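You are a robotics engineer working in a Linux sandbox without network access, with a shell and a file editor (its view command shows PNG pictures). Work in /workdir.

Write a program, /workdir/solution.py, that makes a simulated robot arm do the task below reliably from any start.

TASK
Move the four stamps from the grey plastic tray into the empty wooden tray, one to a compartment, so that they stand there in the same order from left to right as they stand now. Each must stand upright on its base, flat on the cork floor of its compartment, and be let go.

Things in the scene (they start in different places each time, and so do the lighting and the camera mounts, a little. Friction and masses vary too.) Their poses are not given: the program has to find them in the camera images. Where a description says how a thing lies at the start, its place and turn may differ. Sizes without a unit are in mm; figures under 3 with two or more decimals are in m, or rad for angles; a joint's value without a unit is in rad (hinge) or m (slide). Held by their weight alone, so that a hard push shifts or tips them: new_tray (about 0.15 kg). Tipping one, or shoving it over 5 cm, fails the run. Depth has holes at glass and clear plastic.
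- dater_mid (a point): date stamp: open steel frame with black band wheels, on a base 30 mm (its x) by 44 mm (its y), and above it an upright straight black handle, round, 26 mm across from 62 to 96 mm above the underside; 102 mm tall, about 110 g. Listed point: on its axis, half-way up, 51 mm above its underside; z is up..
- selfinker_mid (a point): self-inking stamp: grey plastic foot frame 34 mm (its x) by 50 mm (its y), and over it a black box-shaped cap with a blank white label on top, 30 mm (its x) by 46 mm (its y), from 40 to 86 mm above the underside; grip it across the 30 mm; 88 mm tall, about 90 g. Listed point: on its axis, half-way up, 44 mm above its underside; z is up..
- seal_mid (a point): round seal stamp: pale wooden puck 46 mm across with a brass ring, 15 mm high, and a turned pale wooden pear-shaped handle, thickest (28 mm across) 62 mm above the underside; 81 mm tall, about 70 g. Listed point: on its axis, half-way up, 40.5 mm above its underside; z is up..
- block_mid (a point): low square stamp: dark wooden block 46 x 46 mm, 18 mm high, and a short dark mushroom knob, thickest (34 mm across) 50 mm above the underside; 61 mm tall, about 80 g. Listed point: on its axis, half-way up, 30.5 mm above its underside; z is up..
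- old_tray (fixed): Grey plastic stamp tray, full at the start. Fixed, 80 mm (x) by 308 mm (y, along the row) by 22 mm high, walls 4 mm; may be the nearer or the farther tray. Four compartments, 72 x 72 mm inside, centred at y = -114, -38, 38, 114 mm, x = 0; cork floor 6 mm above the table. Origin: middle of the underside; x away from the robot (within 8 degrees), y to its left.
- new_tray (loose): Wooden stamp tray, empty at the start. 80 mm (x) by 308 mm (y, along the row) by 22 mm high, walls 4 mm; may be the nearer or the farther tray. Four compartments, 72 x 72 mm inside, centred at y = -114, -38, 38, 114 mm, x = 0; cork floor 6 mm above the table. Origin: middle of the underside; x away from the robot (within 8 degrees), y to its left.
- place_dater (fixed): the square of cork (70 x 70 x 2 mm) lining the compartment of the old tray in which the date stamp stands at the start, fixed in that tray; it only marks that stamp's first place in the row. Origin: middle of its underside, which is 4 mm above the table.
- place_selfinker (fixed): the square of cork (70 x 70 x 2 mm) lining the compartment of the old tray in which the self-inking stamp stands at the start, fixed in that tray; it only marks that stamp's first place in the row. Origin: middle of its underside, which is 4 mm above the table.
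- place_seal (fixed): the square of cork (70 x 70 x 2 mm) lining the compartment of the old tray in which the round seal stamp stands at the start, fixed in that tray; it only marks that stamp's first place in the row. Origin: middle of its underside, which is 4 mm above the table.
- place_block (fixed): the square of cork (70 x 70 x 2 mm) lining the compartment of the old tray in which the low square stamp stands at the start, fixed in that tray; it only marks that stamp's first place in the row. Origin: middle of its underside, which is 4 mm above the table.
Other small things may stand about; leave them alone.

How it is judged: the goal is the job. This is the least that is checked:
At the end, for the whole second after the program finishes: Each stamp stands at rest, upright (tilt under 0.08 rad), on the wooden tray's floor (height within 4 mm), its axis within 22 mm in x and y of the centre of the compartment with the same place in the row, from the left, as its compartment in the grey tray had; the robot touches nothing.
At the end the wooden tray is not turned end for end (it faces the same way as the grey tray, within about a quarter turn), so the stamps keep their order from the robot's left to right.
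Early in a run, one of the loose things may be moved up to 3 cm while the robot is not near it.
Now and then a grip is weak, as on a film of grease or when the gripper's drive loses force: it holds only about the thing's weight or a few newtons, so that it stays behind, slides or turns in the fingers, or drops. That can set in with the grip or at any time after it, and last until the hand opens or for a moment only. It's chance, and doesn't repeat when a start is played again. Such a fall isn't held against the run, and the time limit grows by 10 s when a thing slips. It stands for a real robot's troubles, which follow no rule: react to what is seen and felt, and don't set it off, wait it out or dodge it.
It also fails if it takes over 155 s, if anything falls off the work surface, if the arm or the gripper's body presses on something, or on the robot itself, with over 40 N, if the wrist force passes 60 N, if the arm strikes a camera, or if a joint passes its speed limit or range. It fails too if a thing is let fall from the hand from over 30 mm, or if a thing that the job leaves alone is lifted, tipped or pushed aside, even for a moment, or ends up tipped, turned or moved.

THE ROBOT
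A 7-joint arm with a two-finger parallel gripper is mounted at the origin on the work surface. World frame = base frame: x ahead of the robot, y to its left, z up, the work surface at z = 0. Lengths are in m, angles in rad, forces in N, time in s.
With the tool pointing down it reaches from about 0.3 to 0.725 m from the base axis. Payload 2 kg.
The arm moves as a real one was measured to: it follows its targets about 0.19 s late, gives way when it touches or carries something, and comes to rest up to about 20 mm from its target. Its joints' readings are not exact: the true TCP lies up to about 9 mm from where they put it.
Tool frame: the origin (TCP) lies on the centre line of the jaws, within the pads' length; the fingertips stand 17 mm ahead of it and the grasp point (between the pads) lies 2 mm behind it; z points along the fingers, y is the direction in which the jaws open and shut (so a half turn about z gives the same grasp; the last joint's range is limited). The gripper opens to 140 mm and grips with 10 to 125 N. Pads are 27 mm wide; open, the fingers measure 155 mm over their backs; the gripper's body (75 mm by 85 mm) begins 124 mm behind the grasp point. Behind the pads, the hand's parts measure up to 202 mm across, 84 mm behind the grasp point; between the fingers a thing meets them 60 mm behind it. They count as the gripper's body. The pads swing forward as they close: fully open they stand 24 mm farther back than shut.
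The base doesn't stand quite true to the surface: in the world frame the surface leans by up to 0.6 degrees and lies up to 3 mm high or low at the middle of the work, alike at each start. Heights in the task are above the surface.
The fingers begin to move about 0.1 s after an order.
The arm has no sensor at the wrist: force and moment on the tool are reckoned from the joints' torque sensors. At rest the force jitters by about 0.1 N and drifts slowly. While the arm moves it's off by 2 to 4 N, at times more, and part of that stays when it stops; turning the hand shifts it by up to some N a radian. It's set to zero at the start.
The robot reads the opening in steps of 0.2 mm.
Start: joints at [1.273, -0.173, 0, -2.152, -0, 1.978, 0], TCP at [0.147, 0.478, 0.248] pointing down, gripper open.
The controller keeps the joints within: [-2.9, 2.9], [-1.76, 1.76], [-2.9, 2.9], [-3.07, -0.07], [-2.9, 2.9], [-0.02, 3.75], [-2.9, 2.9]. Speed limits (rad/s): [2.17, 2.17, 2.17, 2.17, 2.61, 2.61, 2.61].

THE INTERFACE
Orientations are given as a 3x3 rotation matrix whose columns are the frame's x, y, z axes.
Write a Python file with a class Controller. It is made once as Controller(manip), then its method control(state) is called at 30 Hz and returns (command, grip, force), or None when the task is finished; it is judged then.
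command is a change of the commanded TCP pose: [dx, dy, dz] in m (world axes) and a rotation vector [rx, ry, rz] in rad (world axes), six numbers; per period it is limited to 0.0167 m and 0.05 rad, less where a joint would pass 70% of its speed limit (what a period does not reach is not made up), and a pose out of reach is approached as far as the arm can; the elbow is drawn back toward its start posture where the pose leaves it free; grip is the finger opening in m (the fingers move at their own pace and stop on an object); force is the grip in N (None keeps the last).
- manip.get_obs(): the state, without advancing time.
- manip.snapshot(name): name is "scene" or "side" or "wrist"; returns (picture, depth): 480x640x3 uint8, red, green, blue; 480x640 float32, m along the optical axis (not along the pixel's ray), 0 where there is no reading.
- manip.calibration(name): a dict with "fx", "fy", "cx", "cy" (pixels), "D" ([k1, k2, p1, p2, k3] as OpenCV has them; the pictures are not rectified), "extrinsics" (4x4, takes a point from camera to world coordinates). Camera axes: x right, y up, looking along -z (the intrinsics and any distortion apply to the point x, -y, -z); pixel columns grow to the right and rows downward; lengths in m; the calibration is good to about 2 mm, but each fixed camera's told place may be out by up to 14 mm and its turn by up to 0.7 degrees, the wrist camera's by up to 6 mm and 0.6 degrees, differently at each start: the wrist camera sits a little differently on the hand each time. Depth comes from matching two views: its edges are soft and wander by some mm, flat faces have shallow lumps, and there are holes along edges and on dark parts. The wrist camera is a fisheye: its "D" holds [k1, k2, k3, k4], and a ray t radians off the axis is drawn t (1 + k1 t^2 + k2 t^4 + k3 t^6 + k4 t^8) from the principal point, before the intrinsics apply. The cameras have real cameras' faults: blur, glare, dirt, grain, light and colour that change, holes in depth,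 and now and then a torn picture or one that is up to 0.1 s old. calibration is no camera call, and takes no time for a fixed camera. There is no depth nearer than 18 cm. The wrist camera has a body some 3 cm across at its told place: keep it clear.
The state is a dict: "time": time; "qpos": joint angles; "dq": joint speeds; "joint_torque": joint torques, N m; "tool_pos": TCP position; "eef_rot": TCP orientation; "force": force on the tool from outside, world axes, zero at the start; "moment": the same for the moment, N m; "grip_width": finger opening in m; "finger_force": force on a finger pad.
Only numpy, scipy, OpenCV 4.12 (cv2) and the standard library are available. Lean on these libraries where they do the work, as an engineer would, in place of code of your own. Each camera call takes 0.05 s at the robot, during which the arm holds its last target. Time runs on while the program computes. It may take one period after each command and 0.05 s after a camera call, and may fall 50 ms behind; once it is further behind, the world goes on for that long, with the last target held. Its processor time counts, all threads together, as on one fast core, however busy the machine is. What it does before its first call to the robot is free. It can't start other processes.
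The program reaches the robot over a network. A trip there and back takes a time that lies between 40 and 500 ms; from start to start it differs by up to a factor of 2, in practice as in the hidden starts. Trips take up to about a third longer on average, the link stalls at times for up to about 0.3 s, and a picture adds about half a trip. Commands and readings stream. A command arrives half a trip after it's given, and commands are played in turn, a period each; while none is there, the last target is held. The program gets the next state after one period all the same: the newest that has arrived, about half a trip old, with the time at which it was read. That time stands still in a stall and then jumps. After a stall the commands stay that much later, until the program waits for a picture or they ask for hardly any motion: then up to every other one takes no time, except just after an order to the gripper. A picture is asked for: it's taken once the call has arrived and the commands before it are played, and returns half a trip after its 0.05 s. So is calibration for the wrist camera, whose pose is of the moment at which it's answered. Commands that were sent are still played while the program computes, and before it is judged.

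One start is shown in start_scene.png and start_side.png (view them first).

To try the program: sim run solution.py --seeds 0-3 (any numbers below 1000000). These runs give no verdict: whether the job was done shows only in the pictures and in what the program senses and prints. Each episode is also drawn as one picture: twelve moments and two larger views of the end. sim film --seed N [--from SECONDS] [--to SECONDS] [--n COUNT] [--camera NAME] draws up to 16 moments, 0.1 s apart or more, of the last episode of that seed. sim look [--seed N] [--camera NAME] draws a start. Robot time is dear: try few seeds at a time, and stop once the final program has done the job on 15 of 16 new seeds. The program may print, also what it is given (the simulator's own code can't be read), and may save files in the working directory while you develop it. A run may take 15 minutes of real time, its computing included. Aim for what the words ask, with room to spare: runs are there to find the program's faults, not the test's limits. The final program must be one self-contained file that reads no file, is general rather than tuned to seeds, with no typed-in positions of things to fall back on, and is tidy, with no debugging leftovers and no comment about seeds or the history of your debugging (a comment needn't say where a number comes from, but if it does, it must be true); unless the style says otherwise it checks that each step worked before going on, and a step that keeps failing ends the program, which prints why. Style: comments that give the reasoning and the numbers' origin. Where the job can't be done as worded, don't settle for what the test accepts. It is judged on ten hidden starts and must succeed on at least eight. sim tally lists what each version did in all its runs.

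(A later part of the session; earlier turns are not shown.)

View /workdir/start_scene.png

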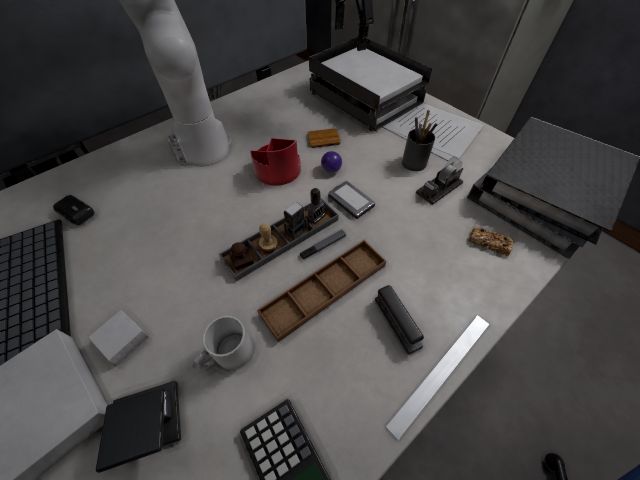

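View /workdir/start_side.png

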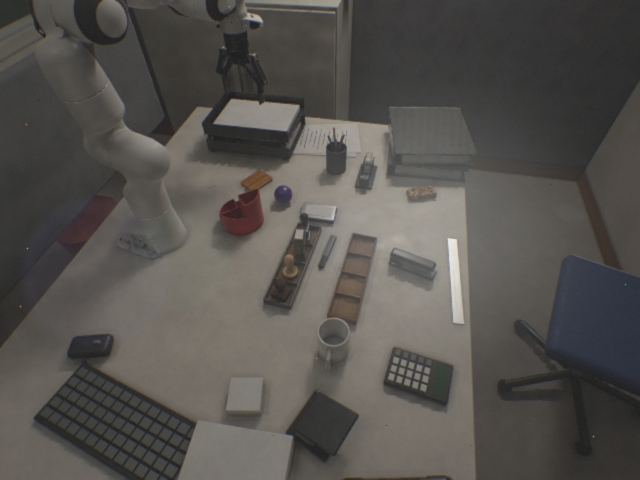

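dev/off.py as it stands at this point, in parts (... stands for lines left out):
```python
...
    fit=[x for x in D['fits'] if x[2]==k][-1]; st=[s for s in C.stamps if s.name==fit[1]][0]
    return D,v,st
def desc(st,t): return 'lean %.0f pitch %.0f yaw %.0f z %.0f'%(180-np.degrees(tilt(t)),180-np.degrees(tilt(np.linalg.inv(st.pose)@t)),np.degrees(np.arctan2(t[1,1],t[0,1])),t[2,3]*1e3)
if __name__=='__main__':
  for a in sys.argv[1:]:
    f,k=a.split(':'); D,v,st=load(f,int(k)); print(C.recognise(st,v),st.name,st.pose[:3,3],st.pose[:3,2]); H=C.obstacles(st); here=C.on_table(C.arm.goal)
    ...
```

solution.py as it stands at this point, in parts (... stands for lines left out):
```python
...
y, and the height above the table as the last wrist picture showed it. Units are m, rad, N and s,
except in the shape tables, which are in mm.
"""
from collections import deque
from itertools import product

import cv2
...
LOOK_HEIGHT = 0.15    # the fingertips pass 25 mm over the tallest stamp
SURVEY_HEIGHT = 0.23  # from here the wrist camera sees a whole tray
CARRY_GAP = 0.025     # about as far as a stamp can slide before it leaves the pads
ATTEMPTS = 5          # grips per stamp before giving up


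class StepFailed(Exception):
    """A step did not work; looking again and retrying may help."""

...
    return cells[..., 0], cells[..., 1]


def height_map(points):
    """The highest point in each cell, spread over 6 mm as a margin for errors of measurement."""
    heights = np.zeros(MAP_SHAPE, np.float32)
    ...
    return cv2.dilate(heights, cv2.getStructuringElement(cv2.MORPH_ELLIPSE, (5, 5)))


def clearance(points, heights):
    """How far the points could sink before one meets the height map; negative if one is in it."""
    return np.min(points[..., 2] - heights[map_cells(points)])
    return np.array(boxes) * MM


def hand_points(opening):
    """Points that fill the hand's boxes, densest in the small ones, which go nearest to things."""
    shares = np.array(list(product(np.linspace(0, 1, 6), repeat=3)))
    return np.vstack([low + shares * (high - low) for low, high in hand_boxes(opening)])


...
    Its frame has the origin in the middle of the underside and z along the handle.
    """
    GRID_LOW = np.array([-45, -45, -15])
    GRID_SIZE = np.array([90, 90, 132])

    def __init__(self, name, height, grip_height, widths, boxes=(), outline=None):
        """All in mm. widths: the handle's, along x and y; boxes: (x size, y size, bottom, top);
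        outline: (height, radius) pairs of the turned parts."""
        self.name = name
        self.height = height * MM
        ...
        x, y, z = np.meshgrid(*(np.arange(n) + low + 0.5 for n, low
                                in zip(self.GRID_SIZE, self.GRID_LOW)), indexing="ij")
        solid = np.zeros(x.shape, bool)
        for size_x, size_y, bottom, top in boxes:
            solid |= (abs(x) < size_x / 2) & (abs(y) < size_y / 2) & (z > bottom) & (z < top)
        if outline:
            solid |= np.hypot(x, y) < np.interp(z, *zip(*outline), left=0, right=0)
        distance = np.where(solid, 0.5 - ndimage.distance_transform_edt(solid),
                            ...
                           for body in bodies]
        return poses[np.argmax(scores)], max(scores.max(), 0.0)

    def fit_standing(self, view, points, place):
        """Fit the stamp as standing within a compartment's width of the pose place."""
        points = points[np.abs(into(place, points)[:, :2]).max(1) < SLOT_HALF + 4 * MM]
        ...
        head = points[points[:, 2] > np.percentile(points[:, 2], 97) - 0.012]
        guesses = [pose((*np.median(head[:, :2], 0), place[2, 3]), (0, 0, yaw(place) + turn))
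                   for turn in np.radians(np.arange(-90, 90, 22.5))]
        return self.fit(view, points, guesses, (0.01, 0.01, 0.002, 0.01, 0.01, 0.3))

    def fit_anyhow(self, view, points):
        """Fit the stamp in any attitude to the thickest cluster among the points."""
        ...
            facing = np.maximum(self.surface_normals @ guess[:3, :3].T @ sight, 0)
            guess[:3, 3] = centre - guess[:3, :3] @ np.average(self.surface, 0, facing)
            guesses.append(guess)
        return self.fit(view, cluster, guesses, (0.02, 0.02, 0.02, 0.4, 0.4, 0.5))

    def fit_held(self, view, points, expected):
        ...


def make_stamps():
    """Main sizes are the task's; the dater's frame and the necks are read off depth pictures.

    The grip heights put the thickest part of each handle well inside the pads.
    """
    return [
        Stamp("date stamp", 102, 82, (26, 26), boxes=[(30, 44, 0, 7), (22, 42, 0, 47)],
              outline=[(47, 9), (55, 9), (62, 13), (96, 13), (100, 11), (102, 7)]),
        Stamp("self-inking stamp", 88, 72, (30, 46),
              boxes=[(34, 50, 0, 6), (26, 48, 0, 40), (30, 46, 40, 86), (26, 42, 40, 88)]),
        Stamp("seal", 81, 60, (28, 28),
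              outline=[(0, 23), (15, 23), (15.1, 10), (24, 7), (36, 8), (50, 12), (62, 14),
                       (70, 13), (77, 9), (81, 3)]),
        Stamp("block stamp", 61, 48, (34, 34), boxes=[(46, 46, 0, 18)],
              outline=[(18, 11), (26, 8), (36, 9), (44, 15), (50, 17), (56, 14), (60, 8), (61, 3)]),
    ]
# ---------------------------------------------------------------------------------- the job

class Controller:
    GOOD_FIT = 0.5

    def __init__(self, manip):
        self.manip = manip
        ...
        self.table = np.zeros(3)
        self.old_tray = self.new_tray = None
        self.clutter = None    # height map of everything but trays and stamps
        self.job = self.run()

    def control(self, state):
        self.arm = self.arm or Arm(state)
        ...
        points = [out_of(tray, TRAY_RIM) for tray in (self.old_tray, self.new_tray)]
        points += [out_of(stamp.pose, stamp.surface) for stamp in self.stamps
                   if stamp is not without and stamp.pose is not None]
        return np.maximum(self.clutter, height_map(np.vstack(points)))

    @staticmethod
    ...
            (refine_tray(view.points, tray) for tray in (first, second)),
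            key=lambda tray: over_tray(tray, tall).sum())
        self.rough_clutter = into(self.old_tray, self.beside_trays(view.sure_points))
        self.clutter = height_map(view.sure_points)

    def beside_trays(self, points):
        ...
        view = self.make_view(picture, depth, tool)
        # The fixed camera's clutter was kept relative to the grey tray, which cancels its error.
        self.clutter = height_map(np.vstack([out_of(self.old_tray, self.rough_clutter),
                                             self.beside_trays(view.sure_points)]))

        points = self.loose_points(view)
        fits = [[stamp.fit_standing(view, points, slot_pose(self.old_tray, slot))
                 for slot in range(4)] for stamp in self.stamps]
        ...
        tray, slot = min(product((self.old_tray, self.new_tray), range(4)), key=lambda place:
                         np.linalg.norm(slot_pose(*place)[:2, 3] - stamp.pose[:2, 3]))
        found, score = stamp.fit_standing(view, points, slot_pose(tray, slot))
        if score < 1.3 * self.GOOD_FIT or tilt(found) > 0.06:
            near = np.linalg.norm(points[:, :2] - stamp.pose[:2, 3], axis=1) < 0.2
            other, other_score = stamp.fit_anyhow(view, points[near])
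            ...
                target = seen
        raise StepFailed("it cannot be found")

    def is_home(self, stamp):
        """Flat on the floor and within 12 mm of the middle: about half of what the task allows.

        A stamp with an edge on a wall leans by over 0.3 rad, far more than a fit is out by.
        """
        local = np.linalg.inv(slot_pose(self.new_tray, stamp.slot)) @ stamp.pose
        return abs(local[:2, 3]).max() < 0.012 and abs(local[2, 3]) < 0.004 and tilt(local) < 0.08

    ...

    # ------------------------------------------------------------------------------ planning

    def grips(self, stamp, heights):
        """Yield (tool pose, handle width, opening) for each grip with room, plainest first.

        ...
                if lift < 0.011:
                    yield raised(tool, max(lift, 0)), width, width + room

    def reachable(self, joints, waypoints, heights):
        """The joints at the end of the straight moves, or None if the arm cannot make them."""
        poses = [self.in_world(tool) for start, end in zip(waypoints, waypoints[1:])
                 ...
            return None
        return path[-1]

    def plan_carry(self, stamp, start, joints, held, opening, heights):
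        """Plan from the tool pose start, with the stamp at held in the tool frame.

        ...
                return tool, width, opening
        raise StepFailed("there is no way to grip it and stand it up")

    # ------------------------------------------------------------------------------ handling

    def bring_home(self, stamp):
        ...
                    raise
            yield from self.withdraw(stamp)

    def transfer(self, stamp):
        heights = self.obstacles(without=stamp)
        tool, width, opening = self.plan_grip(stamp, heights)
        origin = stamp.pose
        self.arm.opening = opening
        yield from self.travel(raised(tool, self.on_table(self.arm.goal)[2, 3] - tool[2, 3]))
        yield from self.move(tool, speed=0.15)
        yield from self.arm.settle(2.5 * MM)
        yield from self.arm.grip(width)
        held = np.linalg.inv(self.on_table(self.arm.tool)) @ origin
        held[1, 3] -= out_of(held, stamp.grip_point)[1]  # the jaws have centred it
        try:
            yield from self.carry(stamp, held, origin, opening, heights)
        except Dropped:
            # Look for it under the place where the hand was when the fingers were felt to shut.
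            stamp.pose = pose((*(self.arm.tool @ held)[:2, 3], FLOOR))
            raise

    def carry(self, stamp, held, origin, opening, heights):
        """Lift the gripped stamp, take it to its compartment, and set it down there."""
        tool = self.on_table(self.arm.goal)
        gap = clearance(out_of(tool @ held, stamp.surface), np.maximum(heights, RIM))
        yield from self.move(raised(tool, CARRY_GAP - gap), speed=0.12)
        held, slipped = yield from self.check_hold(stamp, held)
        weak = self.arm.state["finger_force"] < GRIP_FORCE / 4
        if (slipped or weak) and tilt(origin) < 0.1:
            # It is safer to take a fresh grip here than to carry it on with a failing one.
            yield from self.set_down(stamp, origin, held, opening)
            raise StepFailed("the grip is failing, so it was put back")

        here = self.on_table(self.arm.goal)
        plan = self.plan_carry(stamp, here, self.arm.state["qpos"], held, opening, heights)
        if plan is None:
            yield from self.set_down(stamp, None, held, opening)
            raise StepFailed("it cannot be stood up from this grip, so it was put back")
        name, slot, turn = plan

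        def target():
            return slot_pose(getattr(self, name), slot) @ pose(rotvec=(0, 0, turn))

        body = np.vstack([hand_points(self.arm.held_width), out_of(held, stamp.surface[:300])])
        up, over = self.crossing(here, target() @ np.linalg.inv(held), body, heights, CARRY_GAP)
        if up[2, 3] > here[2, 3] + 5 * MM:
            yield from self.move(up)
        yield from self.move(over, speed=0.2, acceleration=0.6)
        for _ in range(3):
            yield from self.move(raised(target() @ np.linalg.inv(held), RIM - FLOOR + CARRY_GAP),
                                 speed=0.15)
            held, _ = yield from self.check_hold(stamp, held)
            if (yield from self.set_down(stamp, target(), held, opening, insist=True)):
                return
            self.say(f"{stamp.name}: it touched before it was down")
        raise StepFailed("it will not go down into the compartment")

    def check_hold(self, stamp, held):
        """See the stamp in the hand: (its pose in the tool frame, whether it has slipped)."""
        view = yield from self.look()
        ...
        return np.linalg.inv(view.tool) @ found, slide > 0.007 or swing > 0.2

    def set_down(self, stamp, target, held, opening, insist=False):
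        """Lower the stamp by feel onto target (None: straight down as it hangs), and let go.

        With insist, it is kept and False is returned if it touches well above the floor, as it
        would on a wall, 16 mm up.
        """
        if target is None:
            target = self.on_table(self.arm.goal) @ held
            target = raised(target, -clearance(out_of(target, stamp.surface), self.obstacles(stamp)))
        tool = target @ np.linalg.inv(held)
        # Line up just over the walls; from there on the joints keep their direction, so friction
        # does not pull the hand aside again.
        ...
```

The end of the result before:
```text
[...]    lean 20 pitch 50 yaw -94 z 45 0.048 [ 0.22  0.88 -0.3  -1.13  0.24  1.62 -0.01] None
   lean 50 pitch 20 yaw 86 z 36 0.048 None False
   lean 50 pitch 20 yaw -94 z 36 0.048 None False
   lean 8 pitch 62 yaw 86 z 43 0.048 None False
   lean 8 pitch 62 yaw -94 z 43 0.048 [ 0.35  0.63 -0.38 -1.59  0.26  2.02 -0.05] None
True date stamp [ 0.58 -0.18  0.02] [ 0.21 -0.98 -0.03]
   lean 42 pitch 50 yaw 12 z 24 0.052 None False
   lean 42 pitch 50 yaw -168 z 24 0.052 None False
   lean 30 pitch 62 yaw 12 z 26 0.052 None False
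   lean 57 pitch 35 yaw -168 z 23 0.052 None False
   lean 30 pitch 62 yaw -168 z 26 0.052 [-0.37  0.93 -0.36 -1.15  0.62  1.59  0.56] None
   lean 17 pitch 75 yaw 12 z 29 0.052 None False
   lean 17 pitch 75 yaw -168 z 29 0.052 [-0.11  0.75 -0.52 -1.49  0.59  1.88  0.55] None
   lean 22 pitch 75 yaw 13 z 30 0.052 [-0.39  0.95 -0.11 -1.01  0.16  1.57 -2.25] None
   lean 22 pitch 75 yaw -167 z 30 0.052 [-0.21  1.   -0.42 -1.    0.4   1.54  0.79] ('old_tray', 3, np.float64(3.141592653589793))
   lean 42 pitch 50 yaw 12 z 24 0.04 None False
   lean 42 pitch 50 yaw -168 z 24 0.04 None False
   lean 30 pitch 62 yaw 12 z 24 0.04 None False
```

```bash
cd /workdir/dev; cat > si.py <<'E'
from off import *
import glob
D,v,st=load('21905634',5); C.recognise(st,v); P=C.loose_points(v,st); q=into(st.pose,P)*1e3; q=q[(abs(q[:,:2])<30).all(1)&(q[:,2]<95)&(q[:,2]>-5)]
for z in range(-2,92,6): print(z,[ ('%3.0f'%np.median(abs(q[m,0])) if m.sum()>1 else '  .') for m in [(abs(q[:,2]-z-3)<3)&(abs(q[:,1]-y)<2) for y in range(-24,25,4)]])
fits=[]
for f in sorted(glob.glob('data/r2189*')):
    D2=pickle.load(open(f,'rb')); fits+=[(x[0],x[3],x[5][0]) for x in D2['fits'] if x[1].startswith('self') and x[5][1]>.7]
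Q=np.vstack([into(T,p) for n,p,T in fits if n=='fit_held'])*1e3; Q=Q[(abs(Q[:,:2])<30).all(1)&(Q[:,2]<40)&(abs(Q[:,1])>18)]
for z in range(0,40,5): m=abs(Q[:,2]-z-2.5)<2.5; print(z,m.sum(),np.percentile(abs(Q[m,0]),[50,90]),np.percentile(abs(Q[m,1]),[25,50,75]))
E
python3 si.py
```

```text
-2 ['  .', ' 18', ' 19', ' 18', ' 19', ' 19', ' 19', ' 18', '  .', '  .', '  .', '  .', '  .']
4 [' 11', ' 17', ' 10', '  9', ' 13', ' 18', ' 16', ' 17', ' 17', ' 17', ' 19', ' 18', ' 18']
10 ['  .', ' 17', '  .', ' 10', ' 11', ' 11', ' 11', ' 12', '  .', ' 12', ' 12', '  8', ' 17']
16 ['  7', ' 15', '  8', ' 11', ' 11', ' 11', ' 10', ' 12', ' 11', ' 12', ' 12', '  9', ' 18']
22 [' 11', ' 17', ' 13', ' 12', ' 12', ' 12', ' 12', ' 11', ' 12', ' 12', ' 12', '  7', ' 15']
28 [' 11', ' 17', ' 13', ' 13', ' 14', ' 13', ' 13', ' 14', ' 13', ' 13', ' 13', ' 11', ' 15']
34 [' 11', ' 16', '  .', ' 12', ' 10', ' 10', '  9', ' 12', ' 12', ' 13', ' 12', '  8', ' 15']
40 ['  .', ' 13', ' 15', ' 16', ' 14', ' 14', ' 14', '  .', ' 15', ' 15', ' 13', ' 14', ' 19']
46 ['  .', ' 14', ' 15', ' 16', ' 15', ' 16', ' 16', ' 15', ' 16', ' 16', ' 16', ' 15', '  7']
52 ['  9', ' 13', ' 16', ' 15', ' 15', ' 16', ' 15', ' 16', ' 16', ' 16', ' 16', ' 14', '  5']
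58 ['  8', ' 15', '  .', ' 15', ' 15', ' 15', ' 15', ' 16', ' 16', ' 15', ' 15', ' 15', '  .']
64 [' 10', ' 14', ' 14', ' 15', ' 15', ' 15', ' 15', ' 15', ' 15', ' 16', ' 15', ' 13', '  .']
70 [' 12', ' 15', ' 14', ' 14', '  .', ' 15', ' 16', ' 16', ' 15', ' 15', '  .', '  7', '  .']
76 ['  9', ' 14', ' 15', ' 15', ' 15', ' 15', ' 14', ' 15', ' 14', ' 15', ' 15', ' 13', '  6']
82 [' 12', ' 13', ' 12', ' 13', ' 13', ' 14', ' 13', ' 12', ' 13', ' 14', ' 14', '  .', '  .']
88 ['  .', '  .', '  .', '  .', '  .', '  .', '  .', '  .', ' 10', ' 10', '  .', '  .', '  .']
0 498 [ 5.67 11.61] [21.35 23.28 24.91]
5 659 [ 6.51 12.93] [19.76 21.72 24.02]
10 213 [ 9.39 16.65] [19.27 19.8  25.71]
15 140 [ 9.93 17.04] [19.74 20.34 26.14]
20 111 [11.72 17.65] [20.44 25.15 26.47]
25 124 [10.96 17.49] [21.16 24.24 26.46]
30 118 [11.57 17.52] [21.87 25.35 26.59]
35 255 [14.83 18.64] [23.1  24.7  25.94]
```

```bash
cd /workdir; cat > dev/edlib.py <<'E'
s=open('/workdir/solution.py').read()
def rep(a,b):
    global s
    assert s.count(a)>=1,a
    s=s.replace(a,b)
def block(a,b,new):
    global s
    i=s.index(a); j=s.index(b,i) if b else len(s); s=s[:i]+new+s[j:]
def save(): open('/workdir/solution.py','w').write(s)
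E
cat > dev/ed2.py <<'E'
exec(open('/workdir/dev/edlib.py').read())
block('def height_map(points):','def clearance(','''def height_map(points, margin):
    """The highest point in each cell, spread by a margin for errors of measurement."""
    heights = np.zeros(MAP_SHAPE, np.float32)
    np.maximum.at(heights, map_cells(points), points[:, 2].astype(np.float32))
    size = 2 * round(margin / MAP_CELL) + 1
    return cv2.dilate(heights, cv2.getStructuringElement(cv2.MORPH_ELLIPSE, (size, size)))


''')
rep('''ATTEMPTS = 5          # grips per stamp before giving up
''','''CLUTTER_MARGIN = 0.006  # twice the few mm by which the hand may miss; clutter must not be touched
ATTEMPTS = 6          # grips per stamp before giving up
''')
rep('''widths: the handle's, along x and y; boxes: (x size, y size, bottom, top);
        outline: (height, radius) pairs of the turned parts."""''','''widths: the handle's, along x and y; outline: (height, radius) pairs of the
        turned parts; boxes: (x size, y size, bottom, top, size of a gap across their middle in y)."""''')
rep('''        for size_x, size_y, bottom, top in boxes:
            solid |= (abs(x) < size_x / 2) & (abs(y) < size_y / 2) & (z > bottom) & (z < top)
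''','''        for size_x, size_y, bottom, top, gap in boxes:
            solid |= ((abs(x) < size_x / 2) & (abs(y) < size_y / 2) & (abs(y) > gap / 2)
                      & (z > bottom) & (z < top))
''')
rep('boxes=[(30, 44, 0, 7), (22, 42, 0, 47)]','boxes=[(30, 44, 0, 7, 0), (22, 42, 0, 47, 0)]')
rep('boxes=[(34, 50, 0, 6), (26, 48, 0, 40), (30, 46, 40, 86), (26, 42, 40, 88)]','''boxes=[(34, 50, 0, 7, 0), (34, 50, 0, 40, 42), (24, 46, 0, 40, 0),
                     (30, 46, 40, 86, 0), (26, 42, 40, 88, 0)]''')
rep('boxes=[(46, 46, 0, 18)]','boxes=[(46, 46, 0, 18, 0)]')
rep("the dater's frame and the necks are read off depth pictures","the frames and the necks are read off depth pictures")
rep('''        return self.fit(view, points, guesses, (0.01, 0.01, 0.002, 0.01, 0.01, 0.3))
''','''        standing, score = self.fit(view, points, guesses, (0.01, 0.01, 0.002, 0.01, 0.01, 0.3))
        if standing is None:
            return None, 0.0
        # That fit was held upright on the floor. Set free, it must stay there: a stamp with an
        # edge up on a wall, 16 mm high, leans by over 0.3 rad.
        free, free_score = self.fit(view, points, [standing], self.FREE)
        if tilt(free) > 0.12 or abs(free[2, 3] - place[2, 3]) > 5 * MM:
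            return free, free_score
        return standing, score
''')
rep('(0.02, 0.02, 0.02, 0.4, 0.4, 0.5))','self.FREE)')
rep('''    GRID_SIZE = np.array([90, 90, 132])
''','''    GRID_SIZE = np.array([90, 90, 132])
    FREE = (0.02, 0.02, 0.02, 0.4, 0.4, 0.5)  # freedom enough for the points alone to decide
''')
rep('''        if score < 1.3 * self.GOOD_FIT or tilt(found) > 0.06:''','''        if score < self.SURE_FIT or tilt(found) > 0.06:''')
rep('''    GOOD_FIT = 0.5
''','''    # In my trials right fits scored 0.7 to 0.95, and a wrong stamp or attitude below 0.6.
    SURE_FIT, GOOD_FIT = 0.72, 0.5
''')
rep('''        self.job = self.run()
''','''        self.bare = None       # map of where the table was seen to be bare
        self.job = self.run()
''')
rep('''        return np.maximum(self.clutter, height_map(np.vstack(points)))''','''        return np.maximum(self.clutter, height_map(np.vstack(points), 3 * MM))''')
rep('self.clutter = height_map(view.sure_points)','self.clutter = height_map(view.sure_points, CLUTTER_MARGIN)')
rep('''                                             self.beside_trays(view.sure_points)]))
''','''                                             self.beside_trays(view.sure_points)]), CLUTTER_MARGIN)
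        # Glass leaves a hole in the depth, so only what was seen to be table counts as bare.
        table = view.points[abs(view.points[:, 2]) < 2 * MM]
        self.bare = height_map(table * (1, 1, 0) + (0, 0, 1), 6 * MM) > 0
''')
block('    def is_home(self','        local = np.linalg.inv','''    def is_home(self, stamp):
        """Flat on the floor and within 12 mm of the middle: about half of what the task allows."""
''')
block('    def grips(self','    def reachable(','''    def grips(self, stamp, lying_at, heights, pitches):
        """Yield the grips for which there is room, plainest first.

        The pitch is the angle between the hand and the stamp's axis. A standing stamp is taken
        along its axis. A lying one needs a quarter turn, which is shared out: the hand leans one
        way to take it and the other way to stand it up.
        """
        options = []
        for turn, pitch, side in product(range(0, 360, 15 if stamp.round_handle else 90),
                                         np.radians(pitches), (1, -1)):
            tool = (lying_at @ pose(stamp.grip_point, (0, 0, np.radians(turn))) @ HAND_DOWN
                    @ pose(rotvec=(0, side * pitch, 0)))
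            lean, slope = np.pi - tilt(tool), abs(tool[2, 1])
            if lean > np.radians(65) or slope > 0.45 or (pitch == 0 and side < 0):
                continue
            width = stamp.widths[turn // 90 % 2]
            twist = np.linalg.norm(offset(tool, HAND_DOWN)[3:])
            cost = (lean ** 2 + (pitch - min(np.radians(pitches))) ** 2 + 4 * slope ** 2
                    + 0.05 * twist + 0.03 * (turn % 90 > 0) + 20 * (width - stamp.widths[0]))
            options.append((cost, tool, width))
        for _, tool, width in sorted(options, key=lambda option: option[0]):
            # Where it is tight, open less, and take the handle up to 9 mm nearer the base and
            # 11 mm off the middle of the 27 mm pads.
            for room, lower in product((0.026, 0.016), (0, 0.009)):
                shifted = pose(-lower * lying_at[:3, 2]) @ tool
                lift = 3 * MM - clearance(out_of(shifted, hand_points(width + room)), heights)
                if lift < 0.011:
                    yield Grip(raised(shifted, max(lift, 0)), width, width + room)
                    break

''')
block('    def plan_carry(self','    # ------------------------------------------------------------------------------ handling','''    def first_route(self, stamp, start, joints, held, opening, heights, places):
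        """The first of the places to which the stamp, at held in the tool frame, can be taken from
        the tool pose start, and from which the hand can come back; None if there is none."""
        hand = hand_points(opening)
        body = np.vstack([hand, out_of(held, stamp.surface[:300])])
        for place in places:
            tool = self.target(place) @ np.linalg.inv(held)
            if clearance(out_of(tool, hand), heights) < 0 or self.beyond_reach(tool):
                continue
            up, over = self.crossing(start, tool, body, heights, CARRY_GAP)
            there = self.reachable(joints, [start, up, over, tool], heights)
            back = [tool, over, pose(over[:3, 3]) @ HAND_DOWN]
            if there is not None and self.reachable(there, back, heights) is not None:
                return place
        return None

    @staticmethod
    def beyond_reach(tool):
        """A quick test before the costly one: the arm's last joint, 0.334 m behind the TCP, is
        never more than 0.81 m from the shoulder, which is 0.333 m up."""
        return np.linalg.norm(out_of(tool, np.array([0, 0, -0.334])) - (0, 0, 0.333)) > 0.81

    def target(self, place):
        """A place's pose as now known; the trays are measured anew in each picture."""
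        return place.pose if place.tray is None else getattr(self, place.tray) @ place.pose

    def standing_places(self, stamp, held, heights, tray):
        """Ways to stand the stamp in its own compartment, or in any free one of the grey tray."""
        # Square to the tray leaves the most room, except for the seal, which is round.
        turns = np.radians(np.arange(0, 360, 30 if stamp.name == "seal" else 90))
        places = [Place(tray, slot_pose(np.eye(4), slot) @ pose(rotvec=(0, 0, turn)))
                  for slot in ([stamp.slot] if tray == "new_tray" else range(4)) for turn in turns]
        places = [place for place in places
                  if clearance(out_of(self.target(place), stamp.surface), heights) > 0]
        return sorted(places, key=lambda place: np.linalg.norm(
            offset(self.target(place) @ np.linalg.inv(held), HAND_DOWN)[3:]))

    def lying_places(self, stamp, hanging, heights):
        """Yield bare spots on which to lay the stamp so that a leaning hand can take it next."""
        free = ndimage.distance_transform_edt(self.bare & (heights == 0)) * MAP_CELL
        spots = MAP_POINTS[::8, ::8][free[::8, ::8] > 0.04]
        spots = spots[(np.linalg.norm(spots, axis=1) > 0.4) & (np.linalg.norm(spots, axis=1) < 0.7)]
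        middle = out_of(hanging, np.array([0, 0, stamp.height / 2]))
        pointing = np.arctan2(hanging[1, 2], hanging[0, 2])
        options = []
        for spot, away in product(spots, np.radians((0, 45, -45, 90, -90))):
            # Its top is turned toward the robot or to one side, since the hand must lean that way.
            turn = np.arctan2(-spot[1], -spot[0]) + away - pointing
            options.append((np.linalg.norm(spot - middle[:2]) + 0.05 * abs(away), spot, turn))
        for _, spot, turn in sorted(options, key=lambda option: option[0])[:150]:
            laid = pose((*spot, 0), (0, 0, turn)) @ pose(-middle) @ hanging
            laid = raised(laid, -out_of(laid, stamp.surface)[:, 2].min())
            if (free[map_cells(out_of(laid, stamp.surface))].min() > 0.012
                    and self.plan_standing(stamp, laid, heights, (50, 62), tries=2)):
                yield Place(None, laid)

    def reachable_grips(self, stamp, lying_at, heights, pitches):
        """Yield (grip, the joints at it) for the grips to which the arm can come down."""
        here = self.on_table(self.arm.goal)
        for grip in self.grips(stamp, lying_at, heights, pitches):
            if not self.beyond_reach(grip.tool):
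                above = raised(grip.tool, here[2, 3] - grip.tool[2, 3])
                joints = self.reachable(self.arm.state["qpos"], [here, above, grip.tool], heights)
                if joints is not None:
                    yield grip, joints

    def plan_standing(self, stamp, lying_at, heights, pitches, tries):
        """(grip, place) to stand the stamp up: in its own compartment or, if the leaning hand has
        no room or reach there, in the grey tray for now. None if there is no way."""
        grips = tee(islice(self.reachable_grips(stamp, lying_at, heights, pitches), tries))
        for tray, candidates in zip(("new_tray", "old_tray"), grips):
            for grip, joints in candidates:
                held = np.linalg.inv(grip.tool) @ lying_at
                place = self.first_route(stamp, grip.tool, joints, held, grip.opening, heights,
                                         self.standing_places(stamp, held, heights, tray))
                if place:
                    return grip, place
        return None

    def plan(self, stamp, heights):
        """(grip, place): stand the stamp up if possible, or else move it out into the open."""
        plan = self.plan_standing(stamp, stamp.pose, heights, (0, 20, 35, 50, 62, 72), tries=10)
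        if plan:
            return plan
        upright_hand = np.degrees(tilt(stamp.pose)) + np.array([0, 15])
        for grip, joints in islice(self.reachable_grips(stamp, stamp.pose, heights, upright_hand), 2):
            place = self.first_route(stamp, grip.tool, joints, np.linalg.inv(grip.tool) @ stamp.pose,
                                     grip.opening, heights, self.lying_places(stamp, stamp.pose, heights))
            if place:
                return grip, place
        raise StepFailed("there is no way to grip it and stand it up")

''')
rep('from collections import deque\nfrom itertools import product','from collections import deque, namedtuple\nfrom itertools import islice, product, tee')
rep('''class StepFailed(Exception):''','''Grip = namedtuple("Grip", "tool width opening")  # the tool's pose, the handle's and the jaws' width
Place = namedtuple("Place", "tray pose")         # a stamp's pose in a named tray, or on the table


class StepFailed(Exception):''')
block('    def transfer(self','    def check_hold(','''    def transfer(self, stamp):
        heights = self.obstacles(without=stamp)
        grip, place = self.plan(stamp, heights)
        self.arm.opening = grip.opening
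        yield from self.travel(raised(grip.tool, self.on_table(self.arm.goal)[2, 3] - grip.tool[2, 3]))
        yield from self.move(grip.tool, speed=0.15)
        yield from self.arm.settle(2.5 * MM)
        yield from self.arm.grip(grip.width)
        held = np.linalg.inv(self.on_table(self.arm.tool)) @ stamp.pose
        held[1, 3] -= out_of(held, stamp.grip_point)[1]  # the jaws have centred it
        try:
            yield from self.carry(stamp, held, place, grip.opening, heights)
        except Dropped:
            # Look for it under the place where the hand was when the fingers were felt to shut.
            stamp.pose = pose((*(self.arm.tool @ held)[:2, 3], FLOOR))
            raise

    def carry(self, stamp, held, place, opening, heights):
        """Lift the gripped stamp, take it to the place, and set it down there."""
        origin = stamp.pose
        tool = self.on_table(self.arm.goal)
        gap = clearance(out_of(tool @ held, stamp.surface), np.maximum(heights, RIM))
        yield from self.move(raised(tool, CARRY_GAP - gap), speed=0.12)
        held, slipped = yield from self.check_hold(stamp, held)
        if (slipped or self.arm.state["finger_force"] < GRIP_FORCE / 4) and tilt(origin) < 0.06:
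            # It is safer to take a fresh grip here than to carry it on with a failing one.
            yield from self.set_down(stamp, origin, held, opening)
            raise StepFailed("the grip was failing, so it was put back")

        # It may hang a little otherwise than planned, so check the route again.
        here = self.on_table(self.arm.goal)
        places = self.standing_places(stamp, held, heights, "new_tray")
        places += [place] + self.standing_places(stamp, held, heights, "old_tray")
        place = self.first_route(stamp, here, self.arm.state["qpos"], held, opening, heights, places)
        if place is None:
            yield from self.set_down(stamp, origin, held, opening)
            raise StepFailed("it cannot be carried as it hangs, so it was put back")

        body = np.vstack([hand_points(self.arm.held_width), out_of(held, stamp.surface[:300])])
        up, over = self.crossing(here, self.target(place) @ np.linalg.inv(held), body, heights,
                                 CARRY_GAP)
        if up[2, 3] > here[2, 3] + 5 * MM:
            yield from self.move(up)
        yield from self.move(over, speed=0.2, acceleration=0.6)
        for _ in range(3):
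            hover = raised(self.target(place), RIM - FLOOR + CARRY_GAP)
            yield from self.move(hover @ np.linalg.inv(held), speed=0.15)
            held, _ = yield from self.check_hold(stamp, held)
            if (yield from self.set_down(stamp, self.target(place), held, opening,
                                         insist=place.tray is not None)):
                return
            self.say(f"{stamp.name}: it touched before it was down")
        raise StepFailed("it will not go down into the compartment")

''')
rep('''onto target (None: straight down as it hangs), and let go.''','''onto the pose target, and let go.''')
block('        if target is None:','        tool = target @','')
rep('''def hand_points(opening):''','''BOX_SHARES = np.array(list(product(np.linspace(0, 1, 6), repeat=3)))


def hand_points(opening):''')
rep('''    shares = np.array(list(product(np.linspace(0, 1, 6), repeat=3)))
    return np.vstack([low + shares''','''    return np.vstack([low + BOX_SHARES''')
save()
E
python3 dev/ed2.py; cd dev; python3 - <<'E'
s=open('off.py').read()
s=s[:s.index("if __name__")]
s=s.replace("    fit=[x","    sh1=D['shots'][1]; t1=pose(sh1['st']['tool_pos']); t1[:3,:3]=sh1['st']['eef_rot']; v1=View(C.lens,sh1['im'],sh1['d'],t1@C.mount,t1,.056); tb=v1.points[abs(v1.points[:,2])<.002]; C.bare=height_map(tb*(1,1,0)+(0,0,1),.006)>0\n    fit=[x")
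s+='''
def tryplan(st):
    t=time.process_time()
    try: g,p=C.plan(st,C.obstacles(st)); r=(str(p.tray),desc(st,g.tool),round(g.opening,3),C.target(p)[:3,3])
    except StepFailed: r=('FAIL',)
    return r+(round(time.process_time()-t,1),)
if __name__=='__main__':
  for a in sys.argv[1:]:
    f,k=a.split(':'); D,v,st=load(f,int(k)); print(C.recognise(st,v),st.name,st.pose[:3,3],st.pose[:3,2],tryplan(st))
    P=C.loose_points(v,st); print('   flipped',st.fit(v,P[np.linalg.norm(P-st.pose[:3,3],axis=1)<.11],[st.pose@pose((0,0,st.height),(np.pi,0,0))],st.FREE)[1],st.fit(v,P[np.linalg.norm(P-st.pose[:3,3],axis=1)<.11],[st.pose],st.FREE)[1])
'''
open('off.py','w').write(s)
E
export OMP_NUM_THREADS=1 OPENBLAS_NUM_THREADS=1; python3 off.py 21905634:5 21915141:17 21914285:17 21915141:5 21915141:14 21914285:10
cat > bench.py <<'E'
from off import *
import glob,collections
rng=np.random.default_rng(int(sys.argv[1])); cnt=collections.Counter(); T=[]
for f in sorted(glob.glob('data/r218[89]*'))[int(sys.argv[1])::4]:
  D=pickle.load(open(f,'rb')); ks=sorted({x[2] for x in D['fits'] if x[0]=='fit_standing' and x[2]>1})
  for k in ks[0:8:2]:
    D,v,st=load(f[6:-4],k); H=C.obstacles(st); a=st.pose[:2,3].copy(); b=slot_pose(C.new_tray,st.slot)[:2,3]
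    if np.linalg.norm(a-b)<.05: continue
    n=0
    while n<5:
        m=a+(b-a)*rng.uniform(.1,1.2)+rng.normal(0,.02,2); az=np.arctan2(*(b-a)[::-1])+rng.normal(0,.9)+np.pi*(rng.random()<.3)
        best=None; roll=rng.choice([0,np.pi/2])
        for ti in np.radians(np.arange(60,116,4)):
            P=pose((*m,.2),Rotation.from_euler('ZYZ',[az,ti,roll]).as_rotvec())@pose((0,0,-st.height*.4)); P=raised(P,-clearance(out_of(P,st.surface),H)); h=out_of(P,np.array([0,0,st.height*.4]))[2]
            if best is None or h<best[0]: best=(h,P)
        if best[0]>.05: continue
        n+=1; st.pose=best[1]; g=out_of(st.pose,st.grip_point); C.arm.goal=C.in_world(pose((g[0],g[1]+.07,.15))@HAND_DOWN)
        r=tryplan(st); cnt[r[0]]+=1; T.append(r[-1])
        if r[0]=='FAIL' or r[-1]>3: print(f[6:-4],k,st.name,g,st.pose[:3,2],r,'grips',len(list(C.grips(st,st.pose,H,np.degrees(tilt(st.pose))+np.array([0,15])))))
print(cnt,np.percentile(T,[50,90,100]))
E
for i in 0 1 2 3; do python3 bench.py $i > b$i.txt 2>&1 & done; wait; cat b?.txt
```

```text
True self-inking stamp [ 0.57 -0.19  0.02] [-1.    0.09 -0.03] ('None', 'lean 1 pitch 92 yaw -95 z 20', np.float64(0.072), array([ 0.65, -0.31,  0.02]), 0.1)
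   flipped 0.6055756723957856 0.8369770142505556
True seal [ 0.54 -0.05  0.03] [ 0.98  0.06 -0.18] ('None', 'lean 1 pitch 100 yaw -86 z 19', np.float64(0.054), array([0.56, 0.04, 0.03]), 0.1)
   flipped 0.0572235734730871 0.6885223978076976
True block stamp [0.6  0.03 0.02] [ 0.94 -0.06  0.34] ('old_tray', 'lean 24 pitch 50 yaw -99 z 40', np.float64(0.06), array([0.5 , 0.08, 0.01]), 0.2)
   flipped 0.27143644829744706 0.7458254688292856
True date stamp [ 0.58 -0.18  0.02] [ 0.21 -0.98 -0.03] ('old_tray', 'lean 25 pitch 72 yaw -167 z 31', np.float64(0.052), array([ 0.67, -0.11,  0.01]), 0.2)
   flipped 0.25719617366836894 0.7967473343030066
True seal [ 0.54 -0.06  0.01] [-0.39  0.07  0.92] ('new_tray', 'lean 4 pitch 20 yaw -101 z 64', np.float64(0.054), array([ 0.47, -0.07,  0.01]), 0.0)
   flipped 0.18142734874811248 0.7793130125510135
True date stamp [ 0.61 -0.01  0.01] [ 0.9  -0.06  0.43] ('new_tray', 'lean 15 pitch 50 yaw -94 z 48', np.float64(0.052), array([ 0.69, -0.07,  0.01]), 0.0)
   flipped 0.3208967728224946 0.7215698945193931
21885458 2 block stamp [ 0.67 -0.2   0.03] [ 0.92 -0.07 -0.37] ('FAIL', 0.0) grips 4
21885458 2 block stamp [ 0.67 -0.24  0.04] [ 0.25 -0.94 -0.24] ('FAIL', 0.0) grips 10
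21885458 2 block stamp [ 0.68 -0.19  0.03] [ 0.92 -0.08 -0.37] ('FAIL', 0.0) grips 8
21885458 6 seal [ 0.69 -0.15  0.03] [ 0.63 -0.68 -0.37] ('FAIL', 0.0) grips 12
21885458 6 seal [ 0.6  -0.07  0.03] [ 0.54  0.8  -0.24] ('FAIL', 0.0) grips 0
21885458 6 seal [ 0.61 -0.12  0.02] [-0.04 -0.93 -0.37] ('FAIL', 0.0) grips 0
21885458 6 seal [ 0.68 -0.13  0.02] [ 0.87  0.32 -0.37] ('FAIL', 0.0) grips 2
21885458 10 self-inking stamp [ 0.63 -0.05  0.03] [ 0.16 -0.91 -0.37] ('FAIL', 0.0) grips 0
21885458 14 date stamp [0.7  0.04 0.03] [0.96 0.28 0.03] ('FAIL', 0.0) grips 4
21885458 14 date stamp [0.73 0.05 0.06] [0.61 0.73 0.31] ('FAIL', 0.0) grips 8
21885458 14 date stamp [0.73 0.01 0.04] [ 1.   -0.06  0.03] ('FAIL', 0.0) grips 6
21895708 2 date stamp [ 0.72 -0.15  0.05] [0.79 0.43 0.44] ('FAIL', 0.1) grips 20
21895708 2 date stamp [ 0.58 -0.15  0.02] [-0.74  0.59 -0.31] ('FAIL', 0.0) grips 12
21895708 2 date stamp [ 0.55 -0.16  0.01] [ 0.09 -0.98 -0.17] ('FAIL', 0.0) grips 8
21895708 2 date stamp [ 0.58 -0.1   0.02] [ 0.8  -0.51 -0.31] ('FAIL', 0.0) grips 0
21895708 2 date stamp [ 0.6  -0.13  0.01] [ 0.97 -0.24 -0.03] ('FAIL', 0.0) grips 8
21895708 6 self-inking stamp [ 0.72 -0.14  0.04] [ 0.66 -0.75 -0.03] ('FAIL', 0.0) grips 0
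21895708 6 self-inking stamp [ 0.61 -0.07  0.04] [ 0.9  -0.44  0.03] ('FAIL', 0.0) grips 4
21895708 6 self-inking stamp [ 0.58 -0.04  0.03] [-0.53  0.84 -0.1 ] ('FAIL', 0.0) grips 4
21895708 6 self-inking stamp [ 0.55 -0.01  0.03] [ 0.98 -0.19 -0.1 ] ('FAIL', 0.0) grips 4
21895708 6 self-inking stamp [ 0.69 -0.08  0.04] [ 0.64  0.77 -0.03] ('FAIL', 0.0) grips 4
21895708 10 seal [ 0.67 -0.04  0.03] [ 0.58 -0.72 -0.37] ('FAIL', 0.0) grips 8
21895708 10 seal [0.62 0.03 0.03] [-0.59  0.79 -0.17] ('FAIL', 0.0) grips 8
21895708 10 seal [0.62 0.02 0.04] [0.56 0.83 0.03] ('FAIL', 0.0) grips 8
21895708 10 seal [0.55 0.03 0.03] [ 0.45 -0.88  0.1 ] ('FAIL', 0.0) grips 8
21895708 10 seal [ 0.7  -0.05  0.04] [-0.91  0.34  0.24] ('FAIL', 0.0) grips 0
21895708 14 block stamp [0.68 0.08 0.04] [-0.02  0.93  0.37] ('FAIL', 0.0) grips 8
21895708 14 block stamp [0.66 0.07 0.04] [-0.52  0.8   0.31] ('FAIL', 0.0) grips 4
21895708 14 block stamp [0.66 0.07 0.04] [-0.57  0.73  0.37] ('FAIL', 0.1) grips 8
21895708 14 block stamp [0.6  0.12 0.02] [ 0.54  0.75 -0.37] ('FAIL', 0.0) grips 12
21895708 14 block stamp [0.66 0.08 0.04] [ 0.45  0.88 -0.17] ('FAIL', 0.0) grips 12
Counter({'FAIL': 31, 'new_tray': 5, 'None': 3, 'old_tray': 1}) [0.  0.1 0.5]
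21885957 2 date stamp [0.47 0.17 0.03] [-0.99  0.12 -0.03] ('FAIL', 0.0) grips 6
21885957 2 date stamp [0.51 0.16 0.04] [-0.68  0.73 -0.03] ('FAIL', 0.1) grips 12
21885957 6 self-inking stamp [0.52 0.1  0.04] [-0.63  0.77 -0.03] ('FAIL', 0.0) grips 4
21885957 6 self-inking stamp [0.47 0.06 0.04] [-0.88  0.47 -0.03] ('FAIL', 0.0) grips 2
21885957 6 self-inking stamp [0.53 0.08 0.04] [-0.64  0.76  0.1 ] ('FAIL', 0.0) grips 4
21885957 6 self-inking stamp [0.5  0.06 0.03] [ 0.62 -0.74 -0.24] ('FAIL', 0.0) grips 4
21885957 10 block stamp [ 0.49 -0.02  0.02] [ 0.06 -1.   -0.03] ('FAIL', 0.0) grips 4
21885957 10 block stamp [ 0.51 -0.04  0.04] [ 0.96 -0.2  -0.17] ('FAIL', 0.0) grips 10
21885957 10 block stamp [ 0.51 -0.04  0.04] [-0.92  0.14  0.37] ('FAIL', 0.0) grips 6
21885957 10 block stamp [ 0.45 -0.01  0.03] [-0.92 -0.3   0.24] ('FAIL', 0.0) grips 4
21885957 14 seal [ 0.47 -0.04  0.04] [-0.55  0.82 -0.17] ('FAIL', 0.0) grips 0
21885957 14 seal [ 0.48 -0.1   0.04] [-0.9   0.35  0.24] ('FAIL', 0.0) grips 8
21885957 14 seal [ 0.46 -0.06  0.03] [-0.81  0.46 -0.37] ('FAIL', 0.0) grips 4
21885957 14 seal [ 0.51 -0.1   0.03] [0.38 0.91 0.17] ('FAIL', 0.0) grips 8
21896484 2 date stamp [ 0.46 -0.08  0.03] [-0.99  0.13 -0.1 ] ('FAIL', 0.0) grips 12
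21896484 2 date stamp [ 0.55 -0.08  0.03] [-0.92 -0.4  -0.03] ('FAIL', 0.0) grips 12
21896484 2 date stamp [ 0.51 -0.11  0.04] [-0.99  0.04 -0.1 ] ('FAIL', 0.0) grips 8
21896484 6 seal [ 0.56 -0.07  0.04] [ 0.96 -0.24 -0.17] ('FAIL', 0.0) grips 0
21896484 6 seal [ 0.54 -0.06  0.04] [ 0.56 -0.81 -0.17] ('FAIL', 0.0) grips 10
21896484 6 seal [ 0.49 -0.05  0.04] [-0.88 -0.47  0.03] ('FAIL', 0.0) grips 2
21896484 10 block stamp [0.54 0.02 0.04] [ 0.96  0.14 -0.24] ('FAIL', 0.0) grips 0
21896484 10 block stamp [0.52 0.08 0.04] [-0.76  0.63 -0.17] ('FAIL', 0.0) grips 12
21896484 14 self-inking stamp [0.52 0.16 0.04] [-0.97  0.24 -0.03] ('FAIL', 0.0) grips 4
21896484 14 self-inking stamp [0.47 0.06 0.05] [-0.39 -0.92 -0.03] ('FAIL', 0.0) grips 4
Counter({'FAIL': 24, 'new_tray': 9, 'old_tray': 4, 'None': 3}) [0.   0.11 0.5 ]
21886310 2 seal [0.65 0.09 0.03] [ 0.9  -0.22 -0.37] ('FAIL', 1.6) grips 12
21886310 2 seal [0.71 0.12 0.03] [ 0.49  0.79 -0.37] ('FAIL', 0.0) grips 2
21886310 2 seal [0.75 0.12 0.04] [ 0.56  0.81 -0.17] ('FAIL', 0.0) grips 12
21886310 6 block stamp [0.74 0.05 0.04] [0.92 0.11 0.37] ('FAIL', 0.0) grips 6
21886310 6 block stamp [0.71 0.01 0.04] [-0.1  -0.95  0.31] ('FAIL', 0.0) grips 4
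21886310 10 self-inking stamp [ 0.75 -0.02  0.05] [-0.93 -0.02  0.37] ('FAIL', 0.0) grips 4
21886310 10 self-inking stamp [ 0.73 -0.03  0.04] [ 1.    0.03 -0.03] ('FAIL', 0.0) grips 4
21886310 14 date stamp [ 0.66 -0.16  0.03] [ 1.   -0.   -0.03] ('FAIL', 0.0) grips 0
21896889 2 block stamp [ 0.54 -0.12  0.02] [ 0.9   0.2  -0.37] ('FAIL', 0.0) grips 12
21896889 2 block stamp [ 0.62 -0.11  0.04] [0.84 0.52 0.1 ] ('FAIL', 0.0) grips 6
21896889 2 block stamp [ 0.66 -0.16  0.04] [ 0.8  -0.58 -0.17] ('FAIL', 0.0) grips 8
21896889 2 block stamp [ 0.6  -0.14  0.03] [-0.85 -0.36 -0.37] ('FAIL', 0.0) grips 8
21896889 6 self-inking stamp [ 0.6  -0.05  0.05] [0.83 0.46 0.31] ('FAIL', 0.0) grips 4
21896889 6 self-inking stamp [ 0.66 -0.06  0.04] [ 0.96  0.29 -0.03] ('FAIL', 0.0) grips 2
21896889 6 self-inking stamp [ 0.56 -0.05  0.03] [-0.92 -0.14 -0.37] ('FAIL', 0.0) grips 4
21896889 6 self-inking stamp [ 0.55 -0.06  0.02] [ 0.96 -0.26 -0.1 ] ('FAIL', 0.0) grips 4
21896889 6 self-inking stamp [ 0.66 -0.08  0.05] [-0.72 -0.69  0.03] ('FAIL', 0.0) grips 4
21896889 10 date stamp [0.7  0.   0.04] [ 0.61 -0.79 -0.03] ('FAIL', 0.0) grips 8
21896889 10 date stamp [0.61 0.07 0.03] [-0.31  0.95 -0.03] ('FAIL', 0.0) grips 6
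21896889 10 date stamp [0.67 0.02 0.03] [ 0.95 -0.32 -0.03] ('FAIL', 0.0) grips 2
21896889 10 date stamp [0.67 0.08 0.03] [ 0.36  0.93 -0.03] ('FAIL', 0.0) grips 10
21896889 10 date stamp [0.58 0.02 0.03] [0.93 0.33 0.17] ('FAIL', 0.0) grips 12
21896889 14 seal [0.66 0.09 0.03] [-0.07 -0.98 -0.17] ('FAIL', 0.0) grips 8
21896889 14 seal [0.66 0.11 0.03] [ 0.98 -0.02 -0.17] ('FAIL', 0.0) grips 4
21896889 14 seal [0.73 0.11 0.06] [ 0.75 -0.43  0.5 ] ('FAIL', 0.1) grips 12
21896889 14 seal [0.45 0.06 0.03] [-0.56 -0.74 -0.37] ('FAIL', 0.0) grips 0
Counter({'FAIL': 26, 'None': 7, 'new_tray': 4, 'old_tray': 3}) [0.  0.4 1.6]
21888384 2 seal [0.56 0.14 0.03] [ 0.91 -0.18 -0.37] ('FAIL', 0.0) grips 12
21888384 2 seal [0.51 0.18 0.04] [-0.53  0.81  0.24] ('FAIL', 0.0) grips 10
21888384 2 seal [0.49 0.16 0.04] [-0.97  0.02  0.24] ('FAIL', 0.0) grips 4
21888384 2 seal [0.54 0.15 0.01] [-0.89 -0.43 -0.17] ('FAIL', 0.0) grips 8
21888384 6 date stamp [0.43 0.12 0.03] [-0.92  0.39 -0.03] ('FAIL', 0.0) grips 0
21888384 6 date stamp [0.45 0.1  0.04] [-0.78 -0.63 -0.03] ('FAIL', 0.0) grips 12
21888384 10 block stamp [0.47 0.05 0.05] [0.26 0.83 0.5 ] ('FAIL', 0.1) grips 18
21888384 10 block stamp [0.53 0.04 0.03] [-0.54  0.82 -0.17] ('FAIL', 0.0) grips 6
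21888384 10 block stamp [ 0.6  -0.05  0.04] [-0.1  -0.98 -0.17] ('FAIL', 0.0) grips 0
21898487 2 self-inking stamp [0.57 0.14 0.02] [ 0.88  0.3  -0.37] ('FAIL', 0.0) grips 4
21898487 2 self-inking stamp [0.63 0.2  0.06] [-0.8  -0.34  0.5 ] ('FAIL', 0.0) grips 4
21898487 2 self-inking stamp [0.59 0.18 0.02] [ 0.68  0.73 -0.1 ] ('FAIL', 0.0) grips 4
21898487 2 self-inking stamp [0.62 0.1  0.05] [0.9  0.3  0.31] ('FAIL', 0.0) grips 4
21898487 6 seal [0.69 0.13 0.04] [ 0.85 -0.52 -0.1 ] ('FAIL', 0.0) grips 6
21898487 6 seal [0.69 0.13 0.03] [ 0.77 -0.61 -0.17] ('FAIL', 0.0) grips 6
21898487 6 seal [0.57 0.09 0.01] [-0.27  0.91 -0.31] ('FAIL', 0.0) grips 2
21898487 6 seal [0.55 0.12 0.02] [ 0.33  0.89 -0.31] ('FAIL', 0.0) grips 0
21898487 6 seal [0.6  0.07 0.03] [-0.45 -0.81 -0.37] ('FAIL', 0.0) grips 6
21898487 10 date stamp [0.62 0.03 0.03] [-0.9  -0.44 -0.03] ('FAIL', 0.0) grips 8
21898487 10 date stamp [ 0.6  -0.    0.04] [0.2  0.97 0.1 ] ('FAIL', 0.1) grips 12
21898487 14 block stamp [0.66 0.   0.03] [ 0.67  0.65 -0.37] ('FAIL', 0.0) grips 4
21898487 14 block stamp [0.66 0.   0.03] [ 0.92  0.12 -0.37] ('FAIL', 0.0) grips 2
21898487 14 block stamp [0.7  0.02 0.04] [ 0.7   0.69 -0.17] ('FAIL', 0.0) grips 0
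21898487 14 block stamp [ 0.58 -0.04  0.02] [-0.46  0.81 -0.37] ('FAIL', 0.0) grips 0
21898487 14 block stamp [ 0.61 -0.06  0.03] [ 0.88 -0.41  0.24] ('FAIL', 0.0) grips 0
Counter({'FAIL': 25, 'new_tray': 7, 'None': 2, 'old_tray': 1}) [0.  0.1 2.5]
```

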